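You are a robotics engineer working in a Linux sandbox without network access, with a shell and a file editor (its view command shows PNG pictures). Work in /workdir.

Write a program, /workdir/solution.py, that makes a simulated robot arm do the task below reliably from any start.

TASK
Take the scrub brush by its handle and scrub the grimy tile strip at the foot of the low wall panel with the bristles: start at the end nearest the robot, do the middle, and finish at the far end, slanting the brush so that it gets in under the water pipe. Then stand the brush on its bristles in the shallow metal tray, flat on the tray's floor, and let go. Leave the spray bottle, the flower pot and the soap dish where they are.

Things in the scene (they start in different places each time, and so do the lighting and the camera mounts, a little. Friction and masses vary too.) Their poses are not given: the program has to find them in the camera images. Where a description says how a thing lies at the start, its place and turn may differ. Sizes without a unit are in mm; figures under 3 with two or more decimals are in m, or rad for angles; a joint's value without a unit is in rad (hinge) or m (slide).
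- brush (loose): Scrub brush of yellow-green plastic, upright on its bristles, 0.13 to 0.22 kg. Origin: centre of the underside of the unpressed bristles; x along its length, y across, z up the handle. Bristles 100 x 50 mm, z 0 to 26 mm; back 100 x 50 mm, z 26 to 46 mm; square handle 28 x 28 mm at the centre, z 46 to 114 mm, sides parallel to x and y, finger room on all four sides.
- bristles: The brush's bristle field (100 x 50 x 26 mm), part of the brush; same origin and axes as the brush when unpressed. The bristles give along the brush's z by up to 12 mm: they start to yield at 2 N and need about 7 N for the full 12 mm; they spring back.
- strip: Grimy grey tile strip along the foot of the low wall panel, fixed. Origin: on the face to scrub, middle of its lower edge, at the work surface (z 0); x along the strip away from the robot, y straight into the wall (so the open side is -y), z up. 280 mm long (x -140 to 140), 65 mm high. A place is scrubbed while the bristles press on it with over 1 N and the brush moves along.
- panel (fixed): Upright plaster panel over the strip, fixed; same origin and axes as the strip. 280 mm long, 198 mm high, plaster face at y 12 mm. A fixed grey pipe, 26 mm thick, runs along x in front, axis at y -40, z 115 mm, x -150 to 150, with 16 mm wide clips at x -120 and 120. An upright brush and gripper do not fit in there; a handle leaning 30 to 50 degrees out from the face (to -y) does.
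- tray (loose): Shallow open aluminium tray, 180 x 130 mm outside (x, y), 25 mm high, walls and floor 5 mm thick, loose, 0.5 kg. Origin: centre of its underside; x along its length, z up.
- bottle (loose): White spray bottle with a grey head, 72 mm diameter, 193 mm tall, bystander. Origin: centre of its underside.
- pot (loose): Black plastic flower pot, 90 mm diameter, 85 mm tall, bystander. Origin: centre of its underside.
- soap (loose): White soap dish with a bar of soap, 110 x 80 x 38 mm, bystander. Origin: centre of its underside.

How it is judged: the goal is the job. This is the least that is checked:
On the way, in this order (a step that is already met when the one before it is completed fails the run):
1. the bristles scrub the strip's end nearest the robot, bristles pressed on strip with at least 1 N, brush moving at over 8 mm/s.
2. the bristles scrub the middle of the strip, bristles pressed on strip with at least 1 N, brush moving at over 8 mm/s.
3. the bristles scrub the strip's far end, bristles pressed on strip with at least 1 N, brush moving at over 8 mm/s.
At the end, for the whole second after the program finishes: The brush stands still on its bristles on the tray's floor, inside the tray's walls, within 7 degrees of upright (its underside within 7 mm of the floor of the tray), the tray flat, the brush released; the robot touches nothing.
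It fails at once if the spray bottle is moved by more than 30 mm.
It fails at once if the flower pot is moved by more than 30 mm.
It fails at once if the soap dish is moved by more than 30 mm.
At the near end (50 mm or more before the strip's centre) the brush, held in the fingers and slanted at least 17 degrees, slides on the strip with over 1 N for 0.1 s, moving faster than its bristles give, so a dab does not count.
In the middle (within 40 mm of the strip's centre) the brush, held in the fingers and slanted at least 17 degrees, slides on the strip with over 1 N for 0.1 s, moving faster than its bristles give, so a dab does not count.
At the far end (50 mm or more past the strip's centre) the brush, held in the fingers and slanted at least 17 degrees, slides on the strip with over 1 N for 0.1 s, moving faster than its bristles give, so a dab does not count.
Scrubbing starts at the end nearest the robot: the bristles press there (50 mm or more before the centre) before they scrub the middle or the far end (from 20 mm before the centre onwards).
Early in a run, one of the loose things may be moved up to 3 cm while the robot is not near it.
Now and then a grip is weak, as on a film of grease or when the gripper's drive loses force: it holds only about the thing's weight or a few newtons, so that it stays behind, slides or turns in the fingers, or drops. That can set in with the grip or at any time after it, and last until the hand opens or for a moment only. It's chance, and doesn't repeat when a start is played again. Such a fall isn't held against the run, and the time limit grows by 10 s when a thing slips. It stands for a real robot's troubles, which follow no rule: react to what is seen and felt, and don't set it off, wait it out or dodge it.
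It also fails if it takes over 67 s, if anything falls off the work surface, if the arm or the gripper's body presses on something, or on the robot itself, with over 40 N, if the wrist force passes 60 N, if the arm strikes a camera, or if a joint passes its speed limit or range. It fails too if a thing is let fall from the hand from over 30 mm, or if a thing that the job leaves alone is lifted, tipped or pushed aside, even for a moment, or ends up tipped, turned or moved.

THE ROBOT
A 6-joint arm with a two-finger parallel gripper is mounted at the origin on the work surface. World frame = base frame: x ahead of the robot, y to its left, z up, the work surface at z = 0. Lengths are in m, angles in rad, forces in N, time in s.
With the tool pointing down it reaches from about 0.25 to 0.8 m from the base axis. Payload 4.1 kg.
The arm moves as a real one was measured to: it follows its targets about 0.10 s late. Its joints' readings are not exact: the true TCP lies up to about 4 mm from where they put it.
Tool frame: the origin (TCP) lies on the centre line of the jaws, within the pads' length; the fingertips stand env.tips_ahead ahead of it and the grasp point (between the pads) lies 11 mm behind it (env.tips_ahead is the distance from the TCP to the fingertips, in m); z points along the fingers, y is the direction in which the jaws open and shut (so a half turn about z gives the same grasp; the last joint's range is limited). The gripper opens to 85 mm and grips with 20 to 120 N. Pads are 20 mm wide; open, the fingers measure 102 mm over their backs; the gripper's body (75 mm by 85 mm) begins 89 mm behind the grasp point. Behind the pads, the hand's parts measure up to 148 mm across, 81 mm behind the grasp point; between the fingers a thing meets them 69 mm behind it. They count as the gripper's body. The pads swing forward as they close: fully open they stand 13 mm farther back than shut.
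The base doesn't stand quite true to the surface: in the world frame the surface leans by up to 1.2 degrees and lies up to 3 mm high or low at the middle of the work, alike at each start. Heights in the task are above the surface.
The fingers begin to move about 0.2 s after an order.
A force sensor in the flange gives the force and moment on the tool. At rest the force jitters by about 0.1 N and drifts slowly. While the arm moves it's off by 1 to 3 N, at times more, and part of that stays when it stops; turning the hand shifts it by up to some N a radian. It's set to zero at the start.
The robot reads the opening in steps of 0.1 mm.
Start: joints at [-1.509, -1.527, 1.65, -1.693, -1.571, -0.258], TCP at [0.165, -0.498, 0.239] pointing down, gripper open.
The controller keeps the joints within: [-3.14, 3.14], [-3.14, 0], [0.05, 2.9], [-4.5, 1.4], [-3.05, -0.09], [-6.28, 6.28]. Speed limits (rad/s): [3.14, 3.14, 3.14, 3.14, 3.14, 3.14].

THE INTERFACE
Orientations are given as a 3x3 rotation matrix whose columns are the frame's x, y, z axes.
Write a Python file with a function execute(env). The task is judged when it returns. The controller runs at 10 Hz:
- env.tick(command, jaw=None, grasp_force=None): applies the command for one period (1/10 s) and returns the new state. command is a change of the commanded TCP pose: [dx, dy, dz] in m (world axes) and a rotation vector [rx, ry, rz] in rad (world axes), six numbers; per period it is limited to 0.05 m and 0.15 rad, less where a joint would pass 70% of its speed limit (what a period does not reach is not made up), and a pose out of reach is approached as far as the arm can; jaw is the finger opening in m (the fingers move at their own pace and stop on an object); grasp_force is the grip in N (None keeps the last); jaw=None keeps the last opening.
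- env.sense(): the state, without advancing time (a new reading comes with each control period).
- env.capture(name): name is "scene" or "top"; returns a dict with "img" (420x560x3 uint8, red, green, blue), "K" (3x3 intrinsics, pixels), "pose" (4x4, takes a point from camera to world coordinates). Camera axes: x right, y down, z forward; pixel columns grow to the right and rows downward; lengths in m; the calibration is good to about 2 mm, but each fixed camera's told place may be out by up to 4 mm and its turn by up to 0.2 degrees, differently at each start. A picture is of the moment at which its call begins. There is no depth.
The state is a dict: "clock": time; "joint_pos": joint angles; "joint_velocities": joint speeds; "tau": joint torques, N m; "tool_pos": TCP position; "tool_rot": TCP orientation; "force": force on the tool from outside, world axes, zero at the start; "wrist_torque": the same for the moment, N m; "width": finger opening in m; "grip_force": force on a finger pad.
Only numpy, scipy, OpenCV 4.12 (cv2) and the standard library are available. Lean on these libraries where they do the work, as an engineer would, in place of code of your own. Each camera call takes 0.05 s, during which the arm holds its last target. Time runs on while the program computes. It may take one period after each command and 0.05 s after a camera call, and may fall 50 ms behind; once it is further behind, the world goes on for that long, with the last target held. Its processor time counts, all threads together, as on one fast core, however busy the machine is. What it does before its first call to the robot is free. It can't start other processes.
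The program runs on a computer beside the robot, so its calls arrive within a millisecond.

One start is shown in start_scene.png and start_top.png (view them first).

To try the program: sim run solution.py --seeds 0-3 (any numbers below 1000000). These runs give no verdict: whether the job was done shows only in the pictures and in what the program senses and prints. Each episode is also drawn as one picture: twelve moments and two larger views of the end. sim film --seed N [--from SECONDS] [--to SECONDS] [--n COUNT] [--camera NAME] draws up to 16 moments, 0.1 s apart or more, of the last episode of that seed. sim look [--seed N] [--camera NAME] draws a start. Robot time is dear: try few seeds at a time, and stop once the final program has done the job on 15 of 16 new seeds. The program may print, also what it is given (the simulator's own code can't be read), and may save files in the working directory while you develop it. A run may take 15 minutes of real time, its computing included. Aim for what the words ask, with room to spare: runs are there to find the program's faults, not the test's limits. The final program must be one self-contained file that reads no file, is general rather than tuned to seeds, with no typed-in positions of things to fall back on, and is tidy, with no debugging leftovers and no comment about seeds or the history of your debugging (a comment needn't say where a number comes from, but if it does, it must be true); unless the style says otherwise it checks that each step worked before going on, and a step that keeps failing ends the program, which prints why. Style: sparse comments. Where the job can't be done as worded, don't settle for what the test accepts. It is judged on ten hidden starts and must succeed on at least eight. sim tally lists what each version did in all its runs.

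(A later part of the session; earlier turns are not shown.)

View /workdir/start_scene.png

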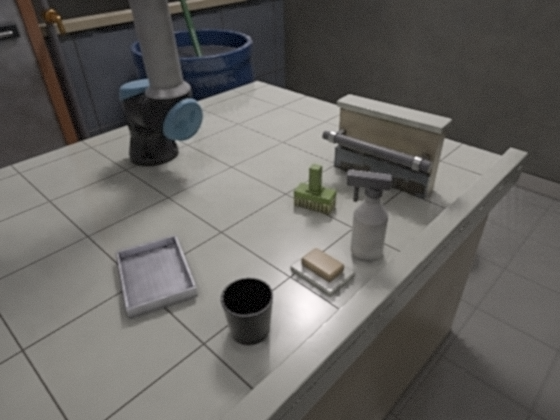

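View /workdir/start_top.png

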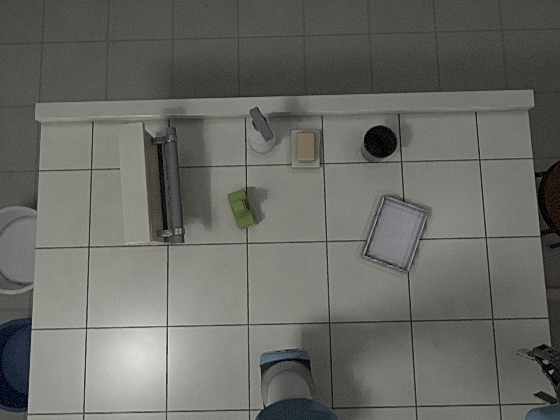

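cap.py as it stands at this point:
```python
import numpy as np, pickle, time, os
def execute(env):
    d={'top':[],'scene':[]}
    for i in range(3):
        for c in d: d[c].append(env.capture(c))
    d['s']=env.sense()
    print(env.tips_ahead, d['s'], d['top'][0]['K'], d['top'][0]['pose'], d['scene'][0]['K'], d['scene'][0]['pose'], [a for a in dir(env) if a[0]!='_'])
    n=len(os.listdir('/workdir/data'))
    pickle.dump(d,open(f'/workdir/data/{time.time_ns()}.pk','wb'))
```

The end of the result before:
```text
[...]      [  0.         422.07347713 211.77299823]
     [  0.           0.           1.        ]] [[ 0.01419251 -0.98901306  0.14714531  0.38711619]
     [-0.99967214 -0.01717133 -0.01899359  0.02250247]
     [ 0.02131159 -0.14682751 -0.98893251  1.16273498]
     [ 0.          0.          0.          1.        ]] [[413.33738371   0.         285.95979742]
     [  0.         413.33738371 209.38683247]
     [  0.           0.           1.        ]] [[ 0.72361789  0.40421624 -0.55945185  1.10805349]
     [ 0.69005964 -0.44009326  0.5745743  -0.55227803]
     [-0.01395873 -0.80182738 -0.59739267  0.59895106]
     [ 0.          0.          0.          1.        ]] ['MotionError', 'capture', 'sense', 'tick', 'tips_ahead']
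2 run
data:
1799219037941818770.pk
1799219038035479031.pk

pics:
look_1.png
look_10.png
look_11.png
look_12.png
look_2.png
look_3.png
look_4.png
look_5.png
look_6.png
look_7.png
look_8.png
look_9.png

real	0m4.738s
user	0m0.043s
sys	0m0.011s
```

```bash
cd /workdir; sed -i '/print(env.tips/d' cap.py; sim run cap.py --seeds 2-29 | tail -3; cd data; i=0; for f in $(ls *.pk|sort); do mv $f s$i.pkl; i=$((i+1)); done; ls; cd ..; cat > v.py <<'E'
import pickle,cv2,numpy as np
def load(s): return pickle.load(open(f'/workdir/data/s{s}.pkl','rb'))
def avg(d,c): return np.mean([x['img'] for x in d[c]],0)
E
python3 -c "
from v import *
ims=[avg(load(s),'top')[80:330,80:470,::-1] for s in range(30)]
cv2.imwrite('m1.png',np.vstack([np.hstack(ims[i:i+5]) for i in range(0,30,5)]))
r=[]
for s in (0,1,3):
  d=load(s)
  r.append(np.hstack([cv2.resize(avg(d,'top')[100:290,80:250,::-1],None,fx=4,fy=4,interpolation=cv2.INTER_CUBIC),cv2.resize(avg(d,'scene')[60:250,230:470,::-1],None,fx=4,fy=4,interpolation=cv2.INTER_CUBIC)]))
cv2.imwrite('m2.png',np.vstack(r)*1.3)
"
```

View /workdir/m1.png

View /workdir/m2.png

```text
seed 29: ran (1.6 s)
  peaks (forces smoothed over 0.04 s; joint_speed as a share of its limit): {'wrist_N': 0.02, 'joint_speed': 0.0}
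28 run
s0.pkl
s1.pkl
s10.pkl
s11.pkl
s12.pkl
s13.pkl
s14.pkl
s15.pkl
s16.pkl
s17.pkl
s18.pkl
s19.pkl
s2.pkl
s20.pkl
s21.pkl
s22.pkl
s23.pkl
s24.pkl
s25.pkl
s26.pkl
s27.pkl
s28.pkl
s29.pkl
s3.pkl
s4.pkl
s5.pkl
s6.pkl
s7.pkl
s8.pkl
s9.pkl
[ WARN:0@2.807] global loadsave.cpp:1063 imwrite_ Unsupported depth image for selected encoder is fallbacked to CV_8U.
```

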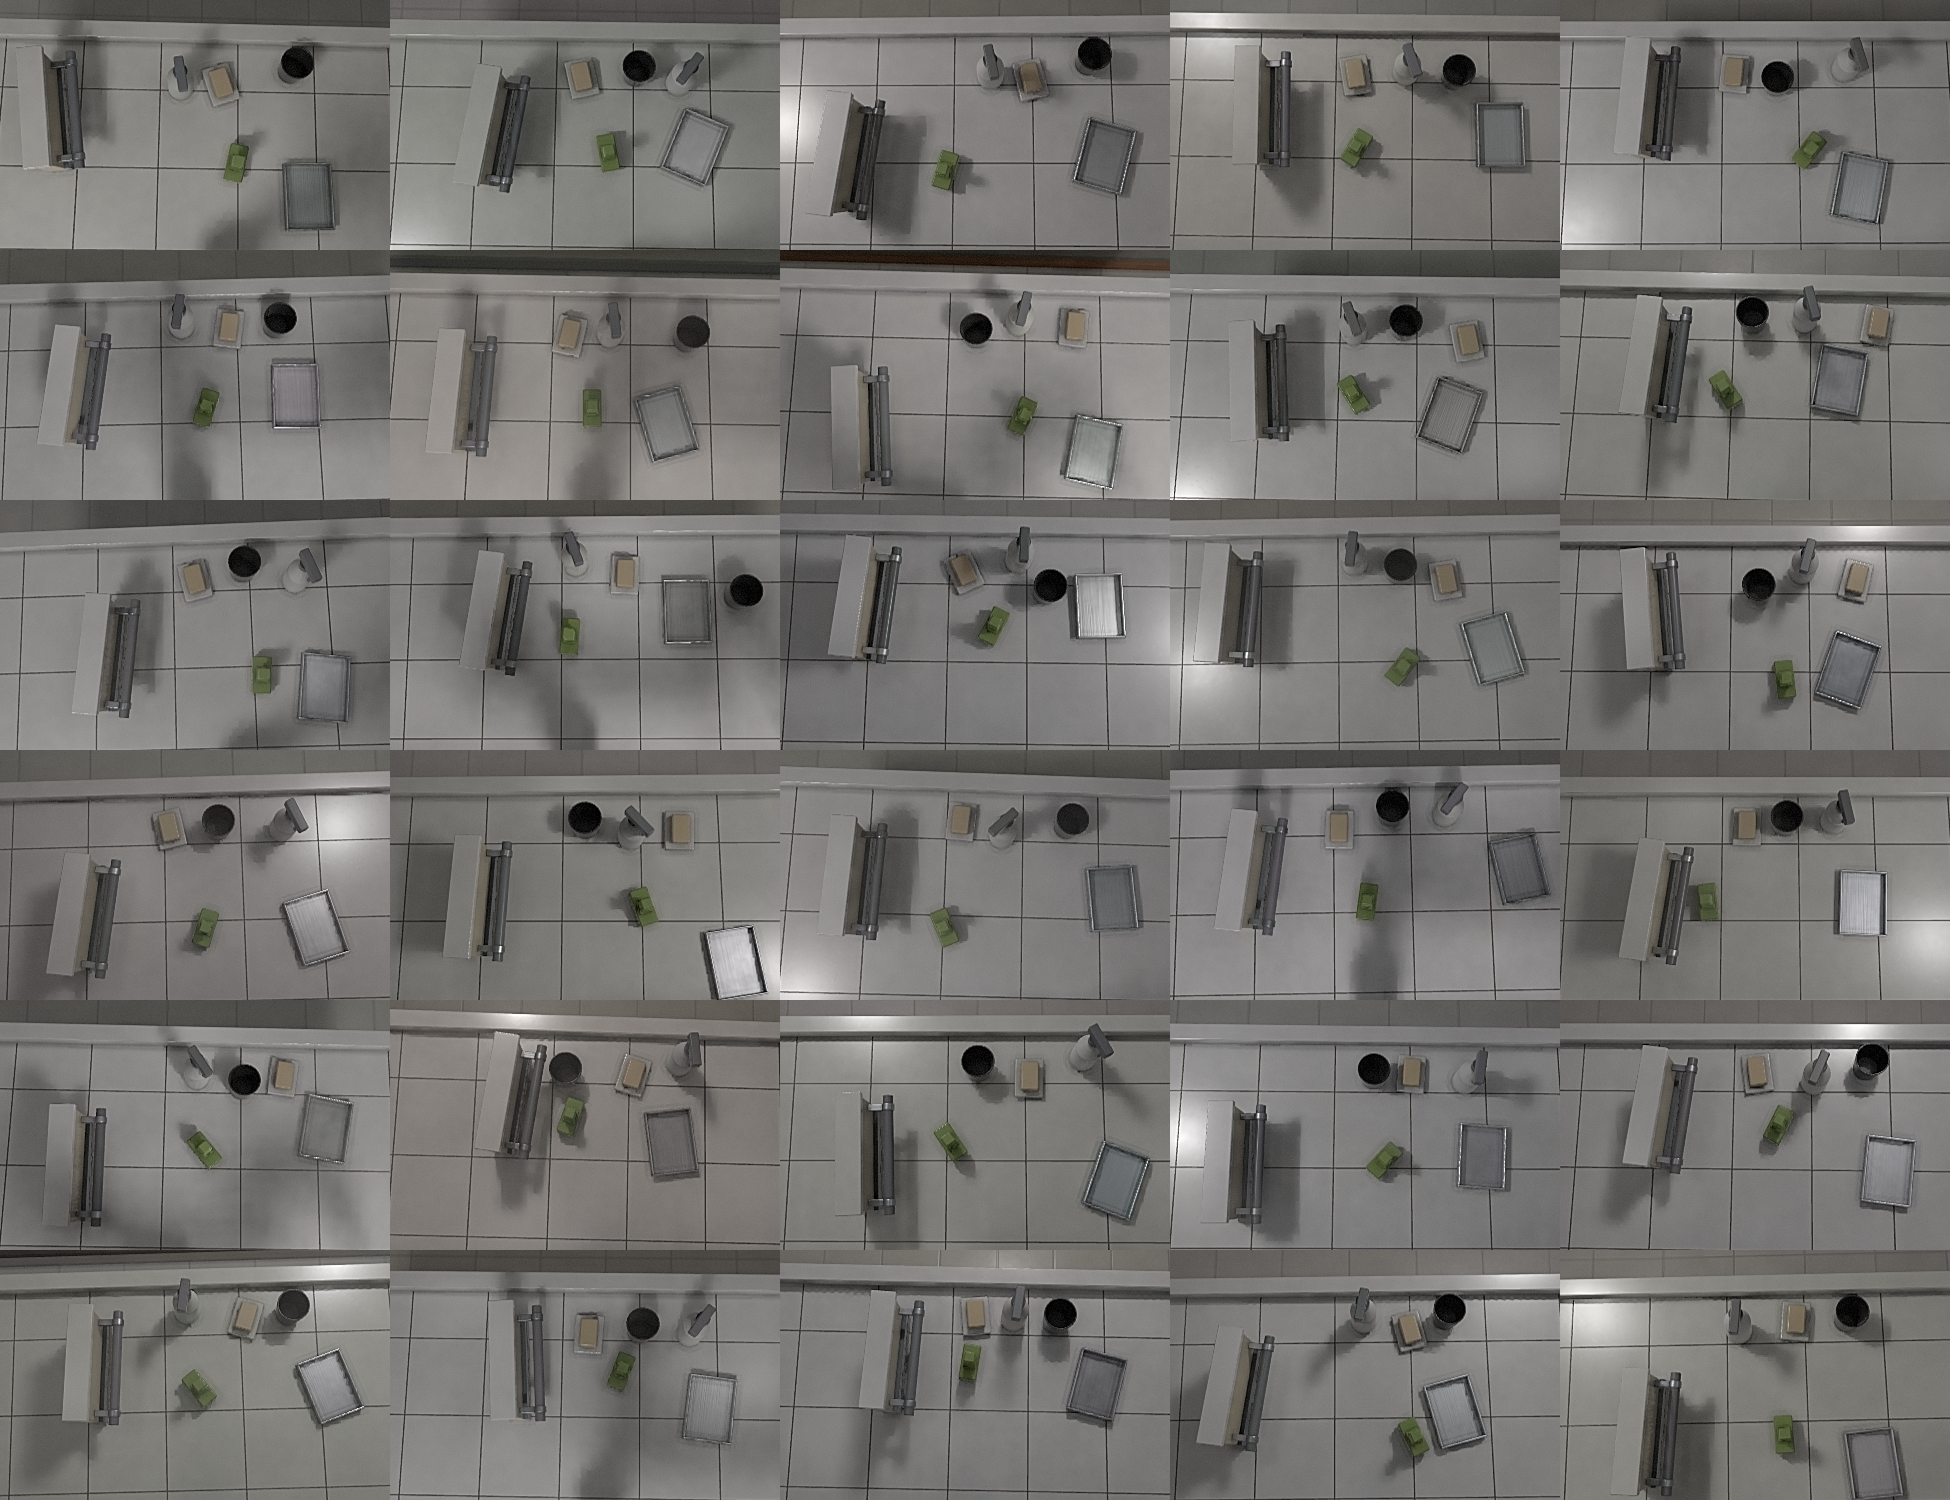

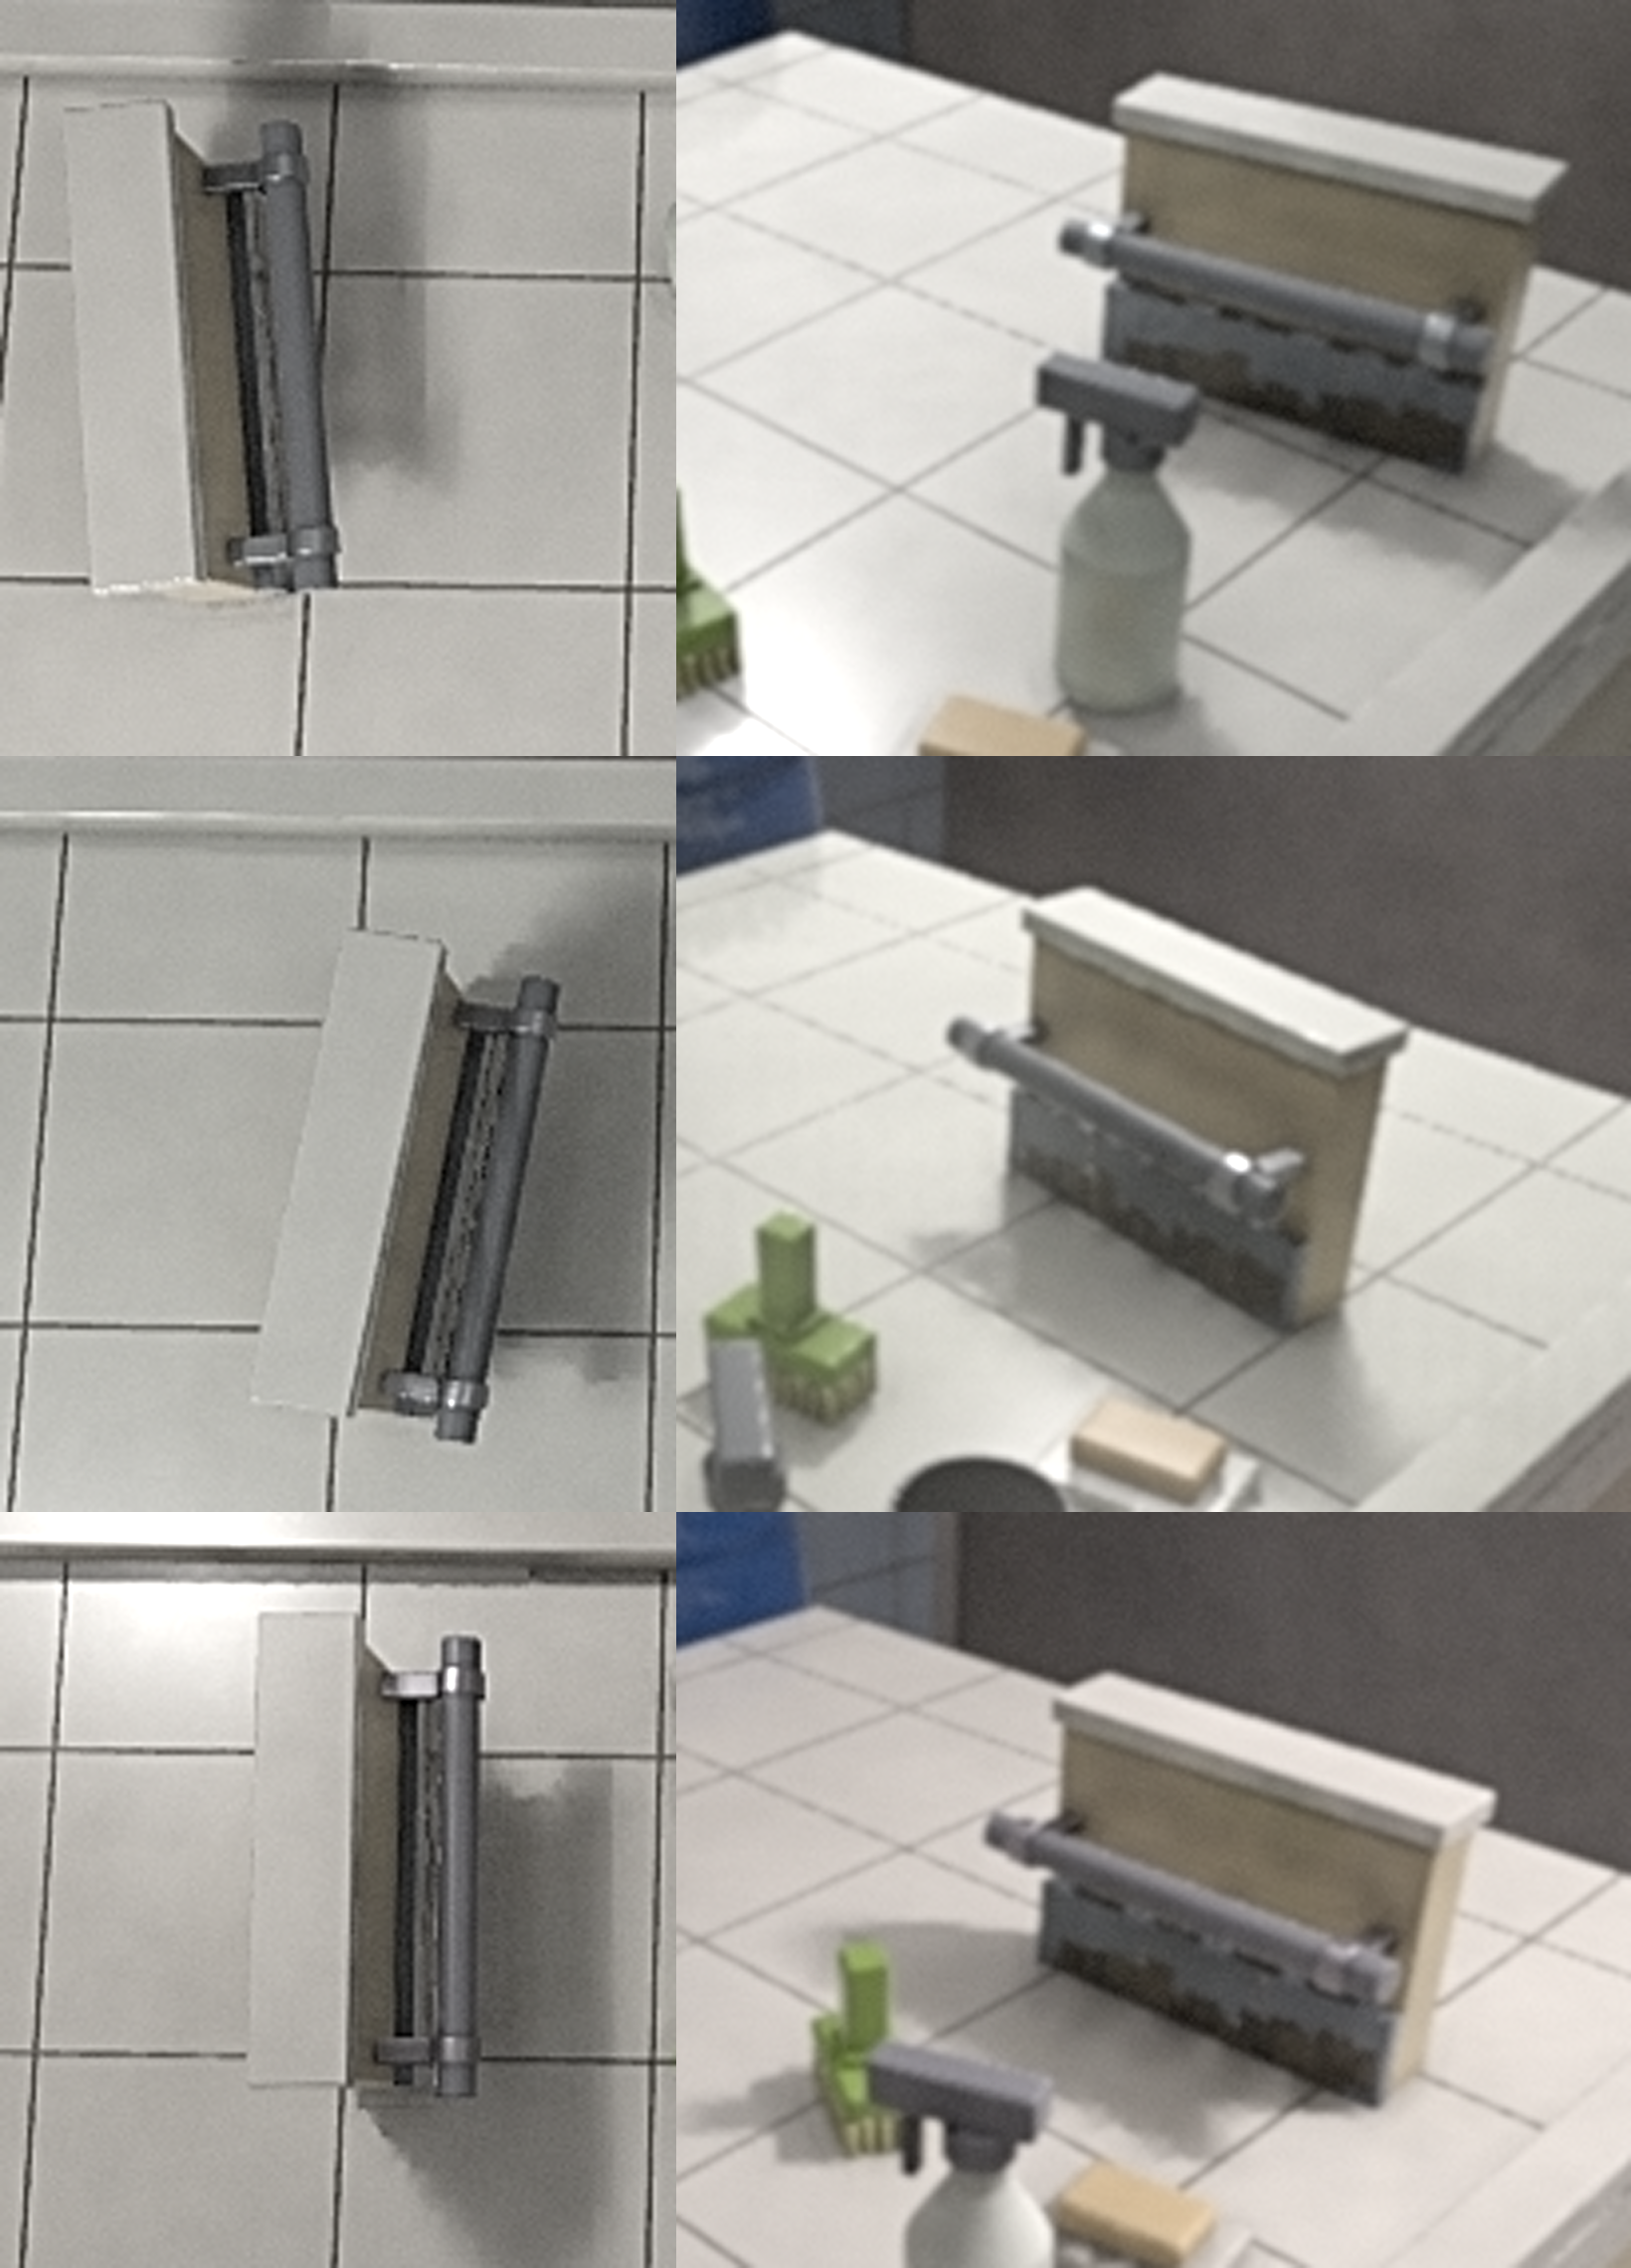

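```bash
cd /workdir; python3 -c "
from v import *
r=[]
for s in (21,6,12):
  d=load(s)
  r.append(np.hstack([cv2.resize(avg(d,'top')[100:260,190:420,::-1],None,fx=4,fy=4,interpolation=cv2.INTER_CUBIC),cv2.resize(avg(d,'scene')[140:353,140:460,::-1],None,fx=3,fy=3,interpolation=cv2.INTER_CUBIC)[:640] if 0 else cv2.resize(avg(d,'scene')[130:343,140:460,::-1],(960,640),interpolation=cv2.INTER_CUBIC)]))
cv2.imwrite('m2.png',np.clip(np.vstack(r)*1.3,0,255).astype('u1'))
r=[]
for s in range(12):
  d=load(s); t=[]
  for c in ('top','scene'):
    im=cv2.GaussianBlur(d[c][0]['img'].astype('f4'),(0,0),0.6)
    g=(im[...,1]-im[...,2])/(im[...,1]+20); h=(im[...,1]-im[...,0])/(im[...,1]+20)
    m=(g>.25)&(h>.03); m[:110]=0
    n,l,st,ce=cv2.connectedComponentsWithStats(m.astype('u1')); k=1+st[1:,4].argmax(); u,v=ce[k].astype(int)
    sl=np.s_[v-35:v+35,u-35:u+35]
    t+=[d[c][0]['img'][sl][...,::-1]*1.3,np.dstack([g[sl]*400]*3),np.dstack([128+h[sl]*500]*3)]
  r.append(np.hstack(t))
cv2.imwrite('m1.png',cv2.resize(np.clip(np.hstack([np.vstack(r[:6]),np.vstack(r[6:])]),0,255).astype('u1'),None,fx=2.3,fy=2.3))
"
```

View /workdir/m1.png

View /workdir/m2.png

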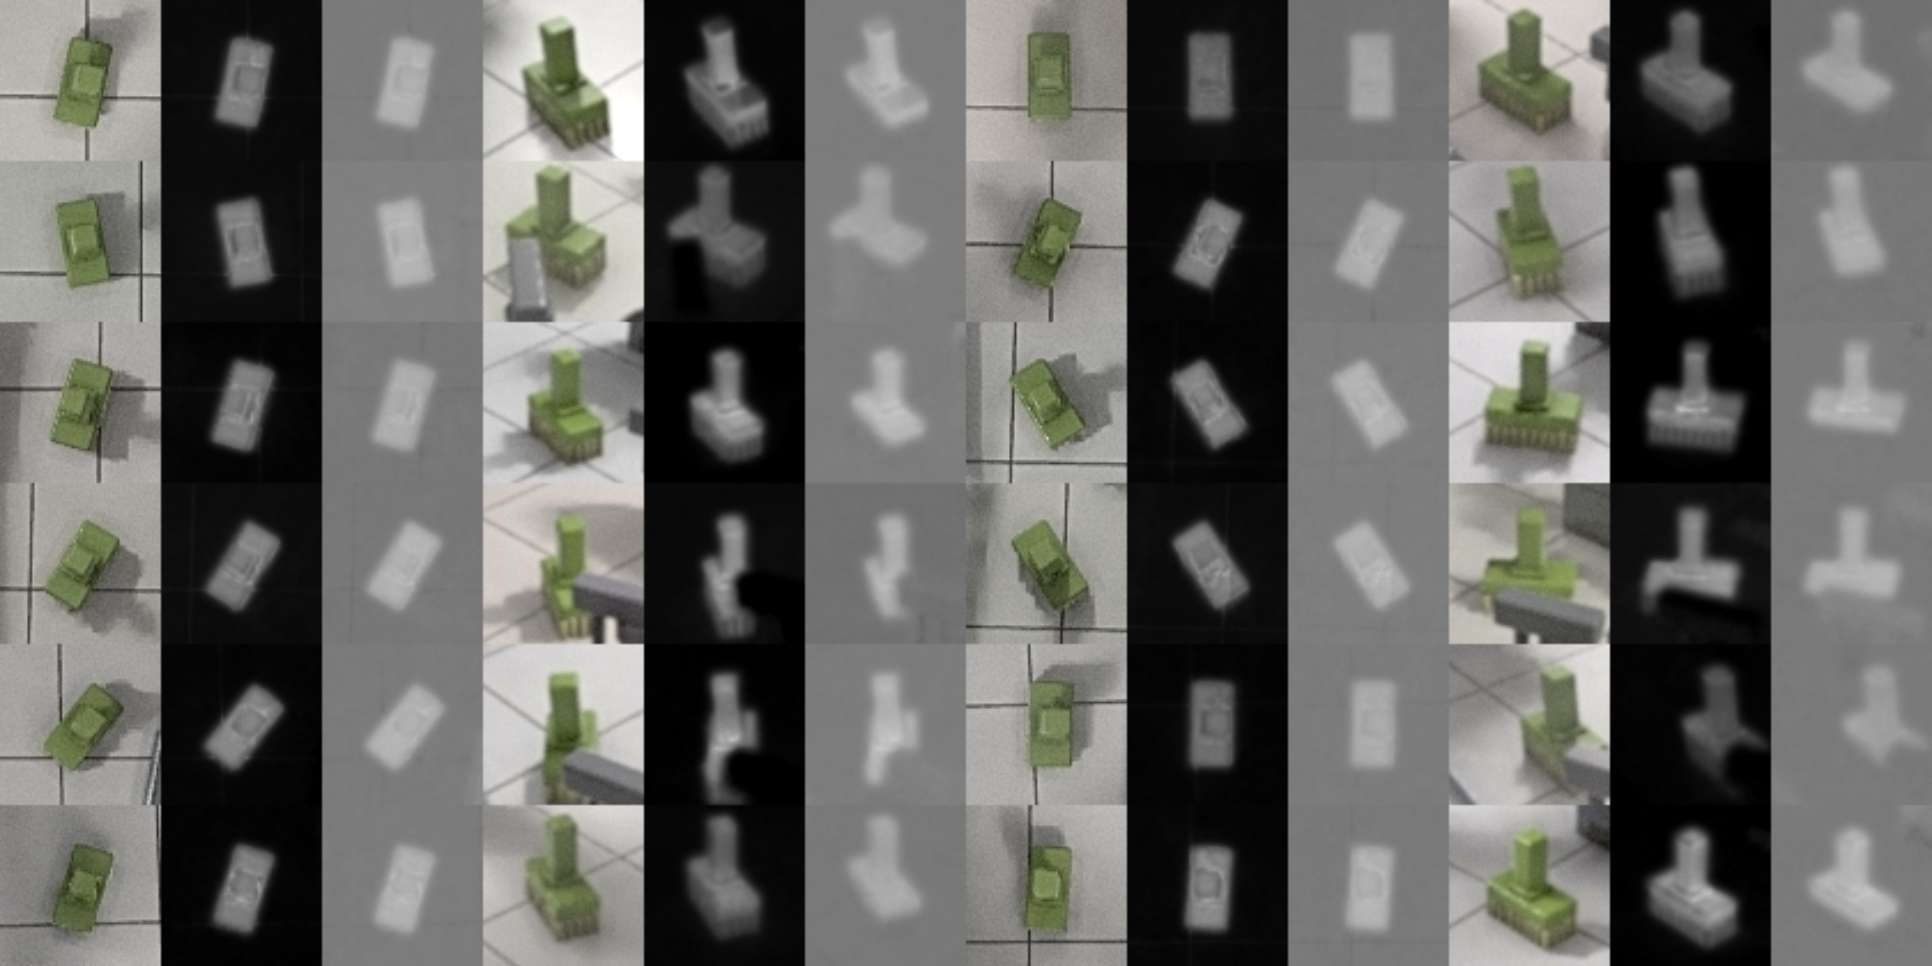

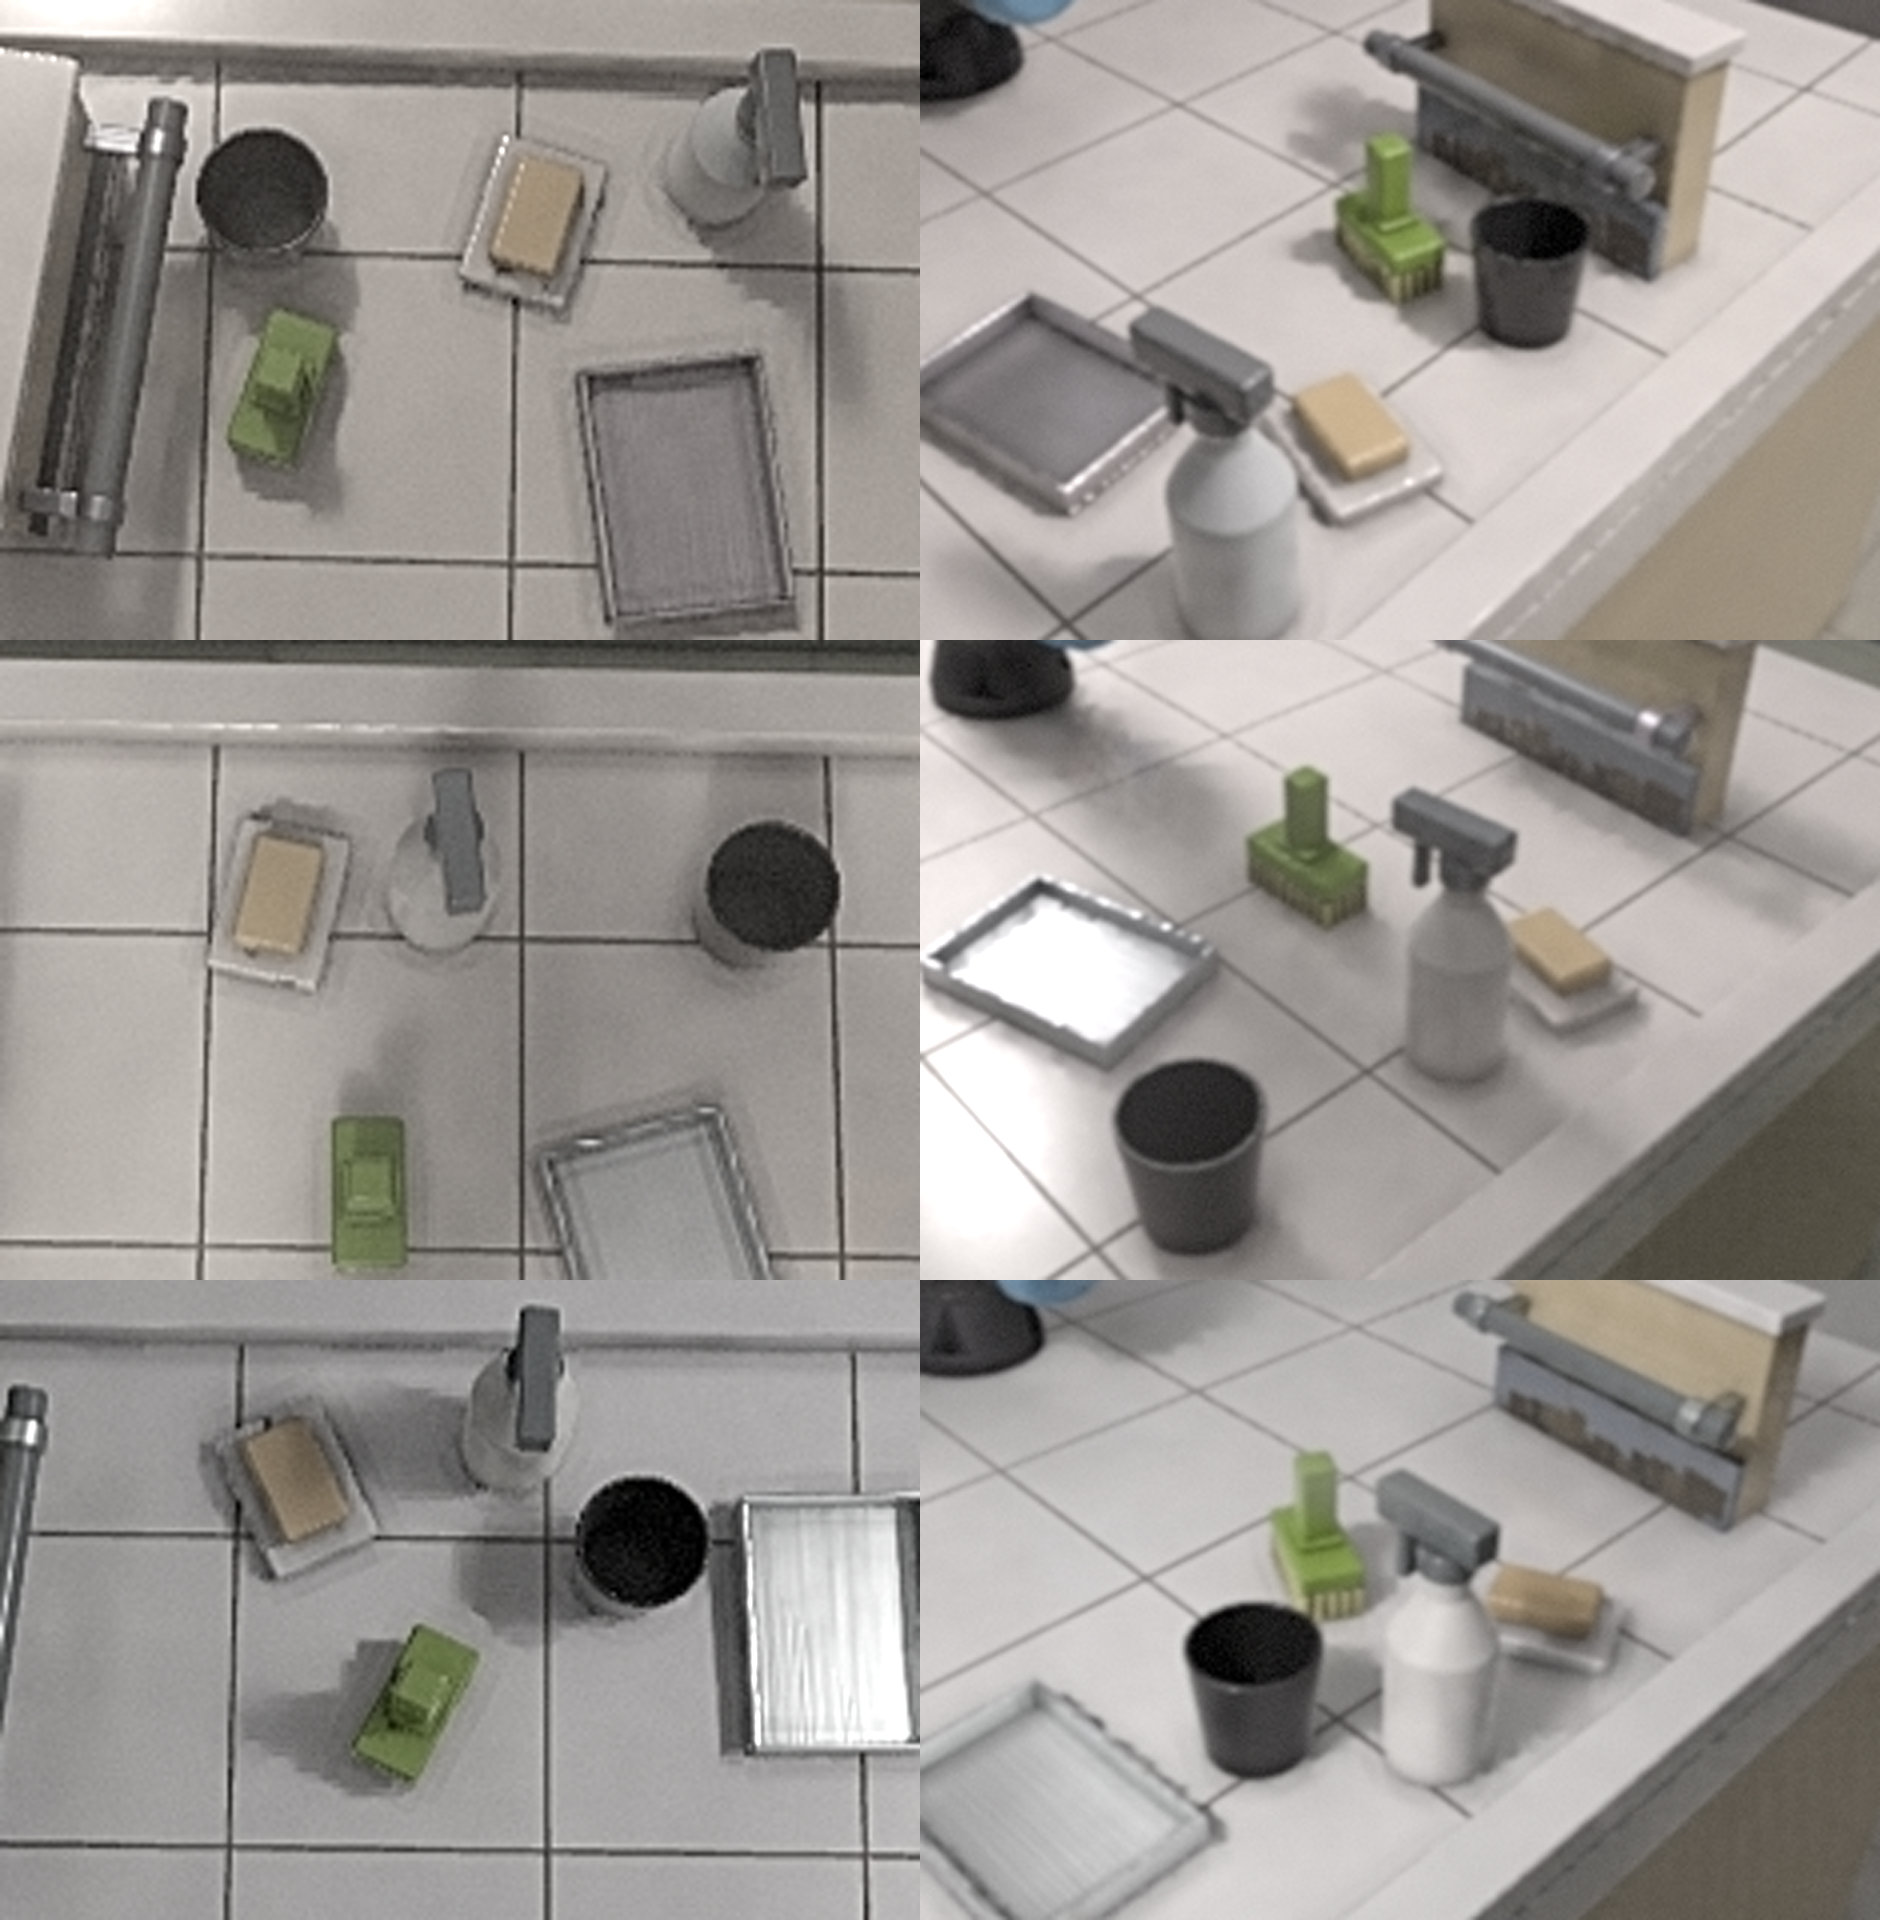

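```bash
cd /workdir; cat > vis.py <<'E'
import itertools

import cv2
import numpy as np
from scipy.ndimage import map_coordinates
from scipy.optimize import least_squares, minimize
from scipy.spatial.transform import Rotation

cv2.setNumThreads(1)

# ---------------------------------------------------------------- geometry

UP = np.array([0.0, 0.0, 1.0])
PIPE_Y, PIPE_Z, PIPE_R = -0.040, 0.115, 0.013


class Failure(Exception):
    """The job cannot go on."""


def turn(axis, angle):
    return Rotation.from_euler(axis, angle).as_matrix()


def pose(pos=(0, 0, 0), rot=np.eye(3)):
    T = np.eye(4)
    T[:3, :3], T[:3, 3] = rot, pos
    return T


def flat_pose(x, y, yaw, z=0.0):
    return pose((x, y, z), turn("z", yaw))


def apply(T, points):
    return np.asarray(points) @ T[:3, :3].T + T[:3, 3]


def heading(T):
    return np.arctan2(T[1, 0], T[0, 0])


def rotvec(R):
    return Rotation.from_matrix(R).as_rotvec()


def box(half_x, half_y, z0, z1):
    return np.array(list(itertools.product((-half_x, half_x), (-half_y, half_y), (z0, z1))))


BRISTLES = box(0.050, 0.025, 0.0, 0.026)
BACK = box(0.050, 0.025, 0.026, 0.046)
HANDLE = box(0.014, 0.014, 0.046, 0.114)

# ---------------------------------------------------------------- vision

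CELL = 0.0025
GRID_X, GRID_Y = np.arange(0.15, 0.92, CELL), np.arange(-0.58, 0.58, CELL)


class View:
    """A calibrated, white-balanced picture."""

    def __init__(self, shots):
        self.K, self.T = shots[0]["K"], shots[0]["pose"]
        self.eye = self.T[:3, 3]
        self.P = self.K @ np.linalg.inv(self.T)[:3]
        img = np.mean([s["img"] for s in shots], axis=0, dtype=np.float32)
        tiles = np.median(self.plan(img, 0.0)[::6, ::6].reshape(-1, 3), axis=0)
        self.img = cv2.GaussianBlur(img / tiles, (0, 0), 0.6)

    def project(self, points):
        p = points @ self.P[:, :3].T + self.P[:, 3]
        return p[..., :2] / p[..., 2:]

    def ray(self, pixel):
        d = self.T[:3, :3] @ np.linalg.solve(self.K, [*pixel, 1.0])
        return d / np.linalg.norm(d)

    def plan(self, img, z):
        """Resamples img on the level grid at height z (rows along x, columns along y)."""
        grid = np.array([[0, CELL, GRID_X[0]], [CELL, 0, GRID_Y[0]], [0, 0, z], [0, 0, 1]])
        return cv2.warpPerspective(img, self.P @ grid, (len(GRID_Y), len(GRID_X)),
                                   flags=cv2.INTER_LINEAR | cv2.WARP_INVERSE_MAP,
                                   borderMode=cv2.BORDER_REPLICATE)

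    def shade(self, grout=False):
        """Log brightness, by default with the thin grout lines closed over."""
        grey = self.img.mean(axis=2)
        if not grout:
            grey = cv2.morphologyEx(grey, cv2.MORPH_CLOSE, np.ones((5, 5), np.uint8))
        return np.log(grey + 0.1)

    def excess(self, a, b):
        """How far colour channel a exceeds channel b."""
        return (self.img[..., a] - self.img[..., b]) / (self.img[..., a] + 0.15)


def gradients(img):
    return [cv2.Sobel(img, cv2.CV_32F, *d, scale=1 / 8) for d in ((0, 1), (1, 0))]


def meet(eyes, rays):
    """The point nearest to all rays."""
    A = [np.eye(3) - np.outer(d, d) / (d @ d) for d in rays]
    return np.linalg.solve(sum(A), sum(a @ e for a, e in zip(A, eyes)))


def template(points, weights, yaw):
    """A correlation kernel with the weights at the given level points, turned by yaw."""
    p = np.rint(points @ turn("z", yaw)[:2, :2].T / CELL).astype(int)
    r = np.abs(p).max(axis=0)
    kernel = np.zeros(2 * r + 1, np.float32)
    np.add.at(kernel, tuple((p + r).T), weights)
    return kernel


def outline(half_x, half_y):
    """The four sides of a rectangle, each as (points, outward normal)."""
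    xs, ys = (np.arange(-h + CELL, h, CELL) for h in (half_x, half_y))
    return ([(np.c_[xs, np.full_like(xs, s * half_y)], np.array([0.0, s])) for s in (-1, 1)]
            + [(np.c_[np.full_like(ys, s * half_x), ys], np.array([s, 0.0])) for s in (-1, 1)])


def side_scores(grads, sides, yaw, response):
    """For every grid cell, the mean edge response along each side of a shape placed there."""
    scores = []
    for points, normal in sides:
        n = turn("z", yaw)[:2, :2] @ normal
        edge = response(float(n[0]) * grads[0] + float(n[1]) * grads[1])
        scores.append(cv2.filter2D(edge, -1, template(points, 1 / len(points), yaw)))
    return scores


def best_cell(score_at, yaws):
    """Returns (score, x, y, yaw) of the highest peak over the grid and the yaws."""
    peaks = []
    for yaw in yaws:
        _, score, _, (col, row) = cv2.minMaxLoc(score_at(yaw))
        peaks.append((score, GRID_X[row], GRID_Y[col], yaw))
    return max(peaks)
E
cat > t1.py <<'E'
from v import *; from vis import *
import time
def pipe0(top,scene):
    g=gradients(top.plan(top.shade(),PIPE_Z))
    sides=outline(.15,PIPE_R)
    dark=np.maximum(top.plan(top.shade(),PIPE_Z),scene.plan(scene.shade(),PIPE_Z))
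    dark=np.clip(-dark/.4,0,1)
    def sc(yaw):
        s=side_scores(g,[sides[0],sides[2],sides[3]],yaw,lambda e:np.tanh(e/.05))
        ax=sides[0][0]*[1,0]
        return s[0]+.5*(s[1]+s[2])+2*cv2.filter2D(dark,-1,template(ax,1/len(ax),yaw))
    return best_cell(sc,np.radians(np.arange(-30,31,2)))
out=[]
for s in range(30):
    d=load(s); top,scene=View(d['top']),View(d['scene'])
    t=time.process_time(); r=pipe0(top,scene); print(s,np.round(r,3),round(time.process_time()-t,2))
    im=np.clip(top.plan(top.img,PIPE_Z)*170,0,255).astype('u1')[...,::-1].copy()
    p=apply(flat_pose(*r[1:]),box(.15,.013,0,0)[[0,2,6,4]])
    cv2.polylines(im,[np.c_[(p[:,1]-GRID_Y[0])/CELL,(p[:,0]-GRID_X[0])/CELL].round().astype('i4')],True,(0,0,255))
    out.append(im[40:280,240:440])
cv2.imwrite('m1.png',np.vstack([np.hstack(out[i:i+10]) for i in range(0,30,10)]))
E
python3 t1.py
```

View /workdir/m1.png

```text
0 [2.966 0.598 0.357 0.14 ] 2.79
1 [ 2.914  0.535  0.2   -0.14 ] 2.55
2 [ 3.587  0.465  0.305 -0.14 ] 2.58
3 [3.043 0.545 0.265 0.035] 2.59
4 [ 3.225  0.615  0.232 -0.07 ] 2.63
5 [ 2.534  0.543  0.26  -0.14 ] 2.93
6 [ 2.28   0.515  0.257 -0.035] 2.61
7 [1.946 0.41  0.295 0.07 ] 2.73
8 [3.52  0.553 0.245 0.07 ] 2.81
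9 [ 3.293  0.585  0.232 -0.07 ] 2.66
10 [ 2.262  0.508  0.255 -0.105] 3.21
11 [ 2.973  0.56   0.21  -0.14 ] 2.94
12 [ 2.965  0.598  0.265 -0.105] 3.18
13 [ 2.762  0.605  0.36  -0.07 ] 2.97
14 [2.378 0.59  0.285 0.105] 3.23
15 [ 2.817  0.468  0.245 -0.14 ] 3.27
16 [ 2.151  0.5    0.247 -0.07 ] 2.9
17 [ 2.884  0.535  0.275 -0.035] 2.74
18 [ 2.501  0.555  0.247 -0.14 ] 2.68
19 [ 3.022  0.498  0.22  -0.14 ] 2.73
20 [2.898 0.455 0.262 0.   ] 2.63
21 [ 2.942  0.578  0.205 -0.14 ] 2.62
22 [3.096 0.468 0.242 0.035] 2.6
23 [2.78  0.463 0.287 0.035] 2.62
24 [ 2.579  0.595  0.222 -0.105] 2.63
25 [ 2.571  0.57   0.227 -0.035] 2.63
26 [2.885 0.598 0.197 0.07 ] 2.66
27 [ 2.697  0.59   0.195 -0.035] 2.6
28 [ 3.18   0.52   0.295 -0.14 ] 2.6
29 [ 2.961  0.42   0.28  -0.035] 2.67
```

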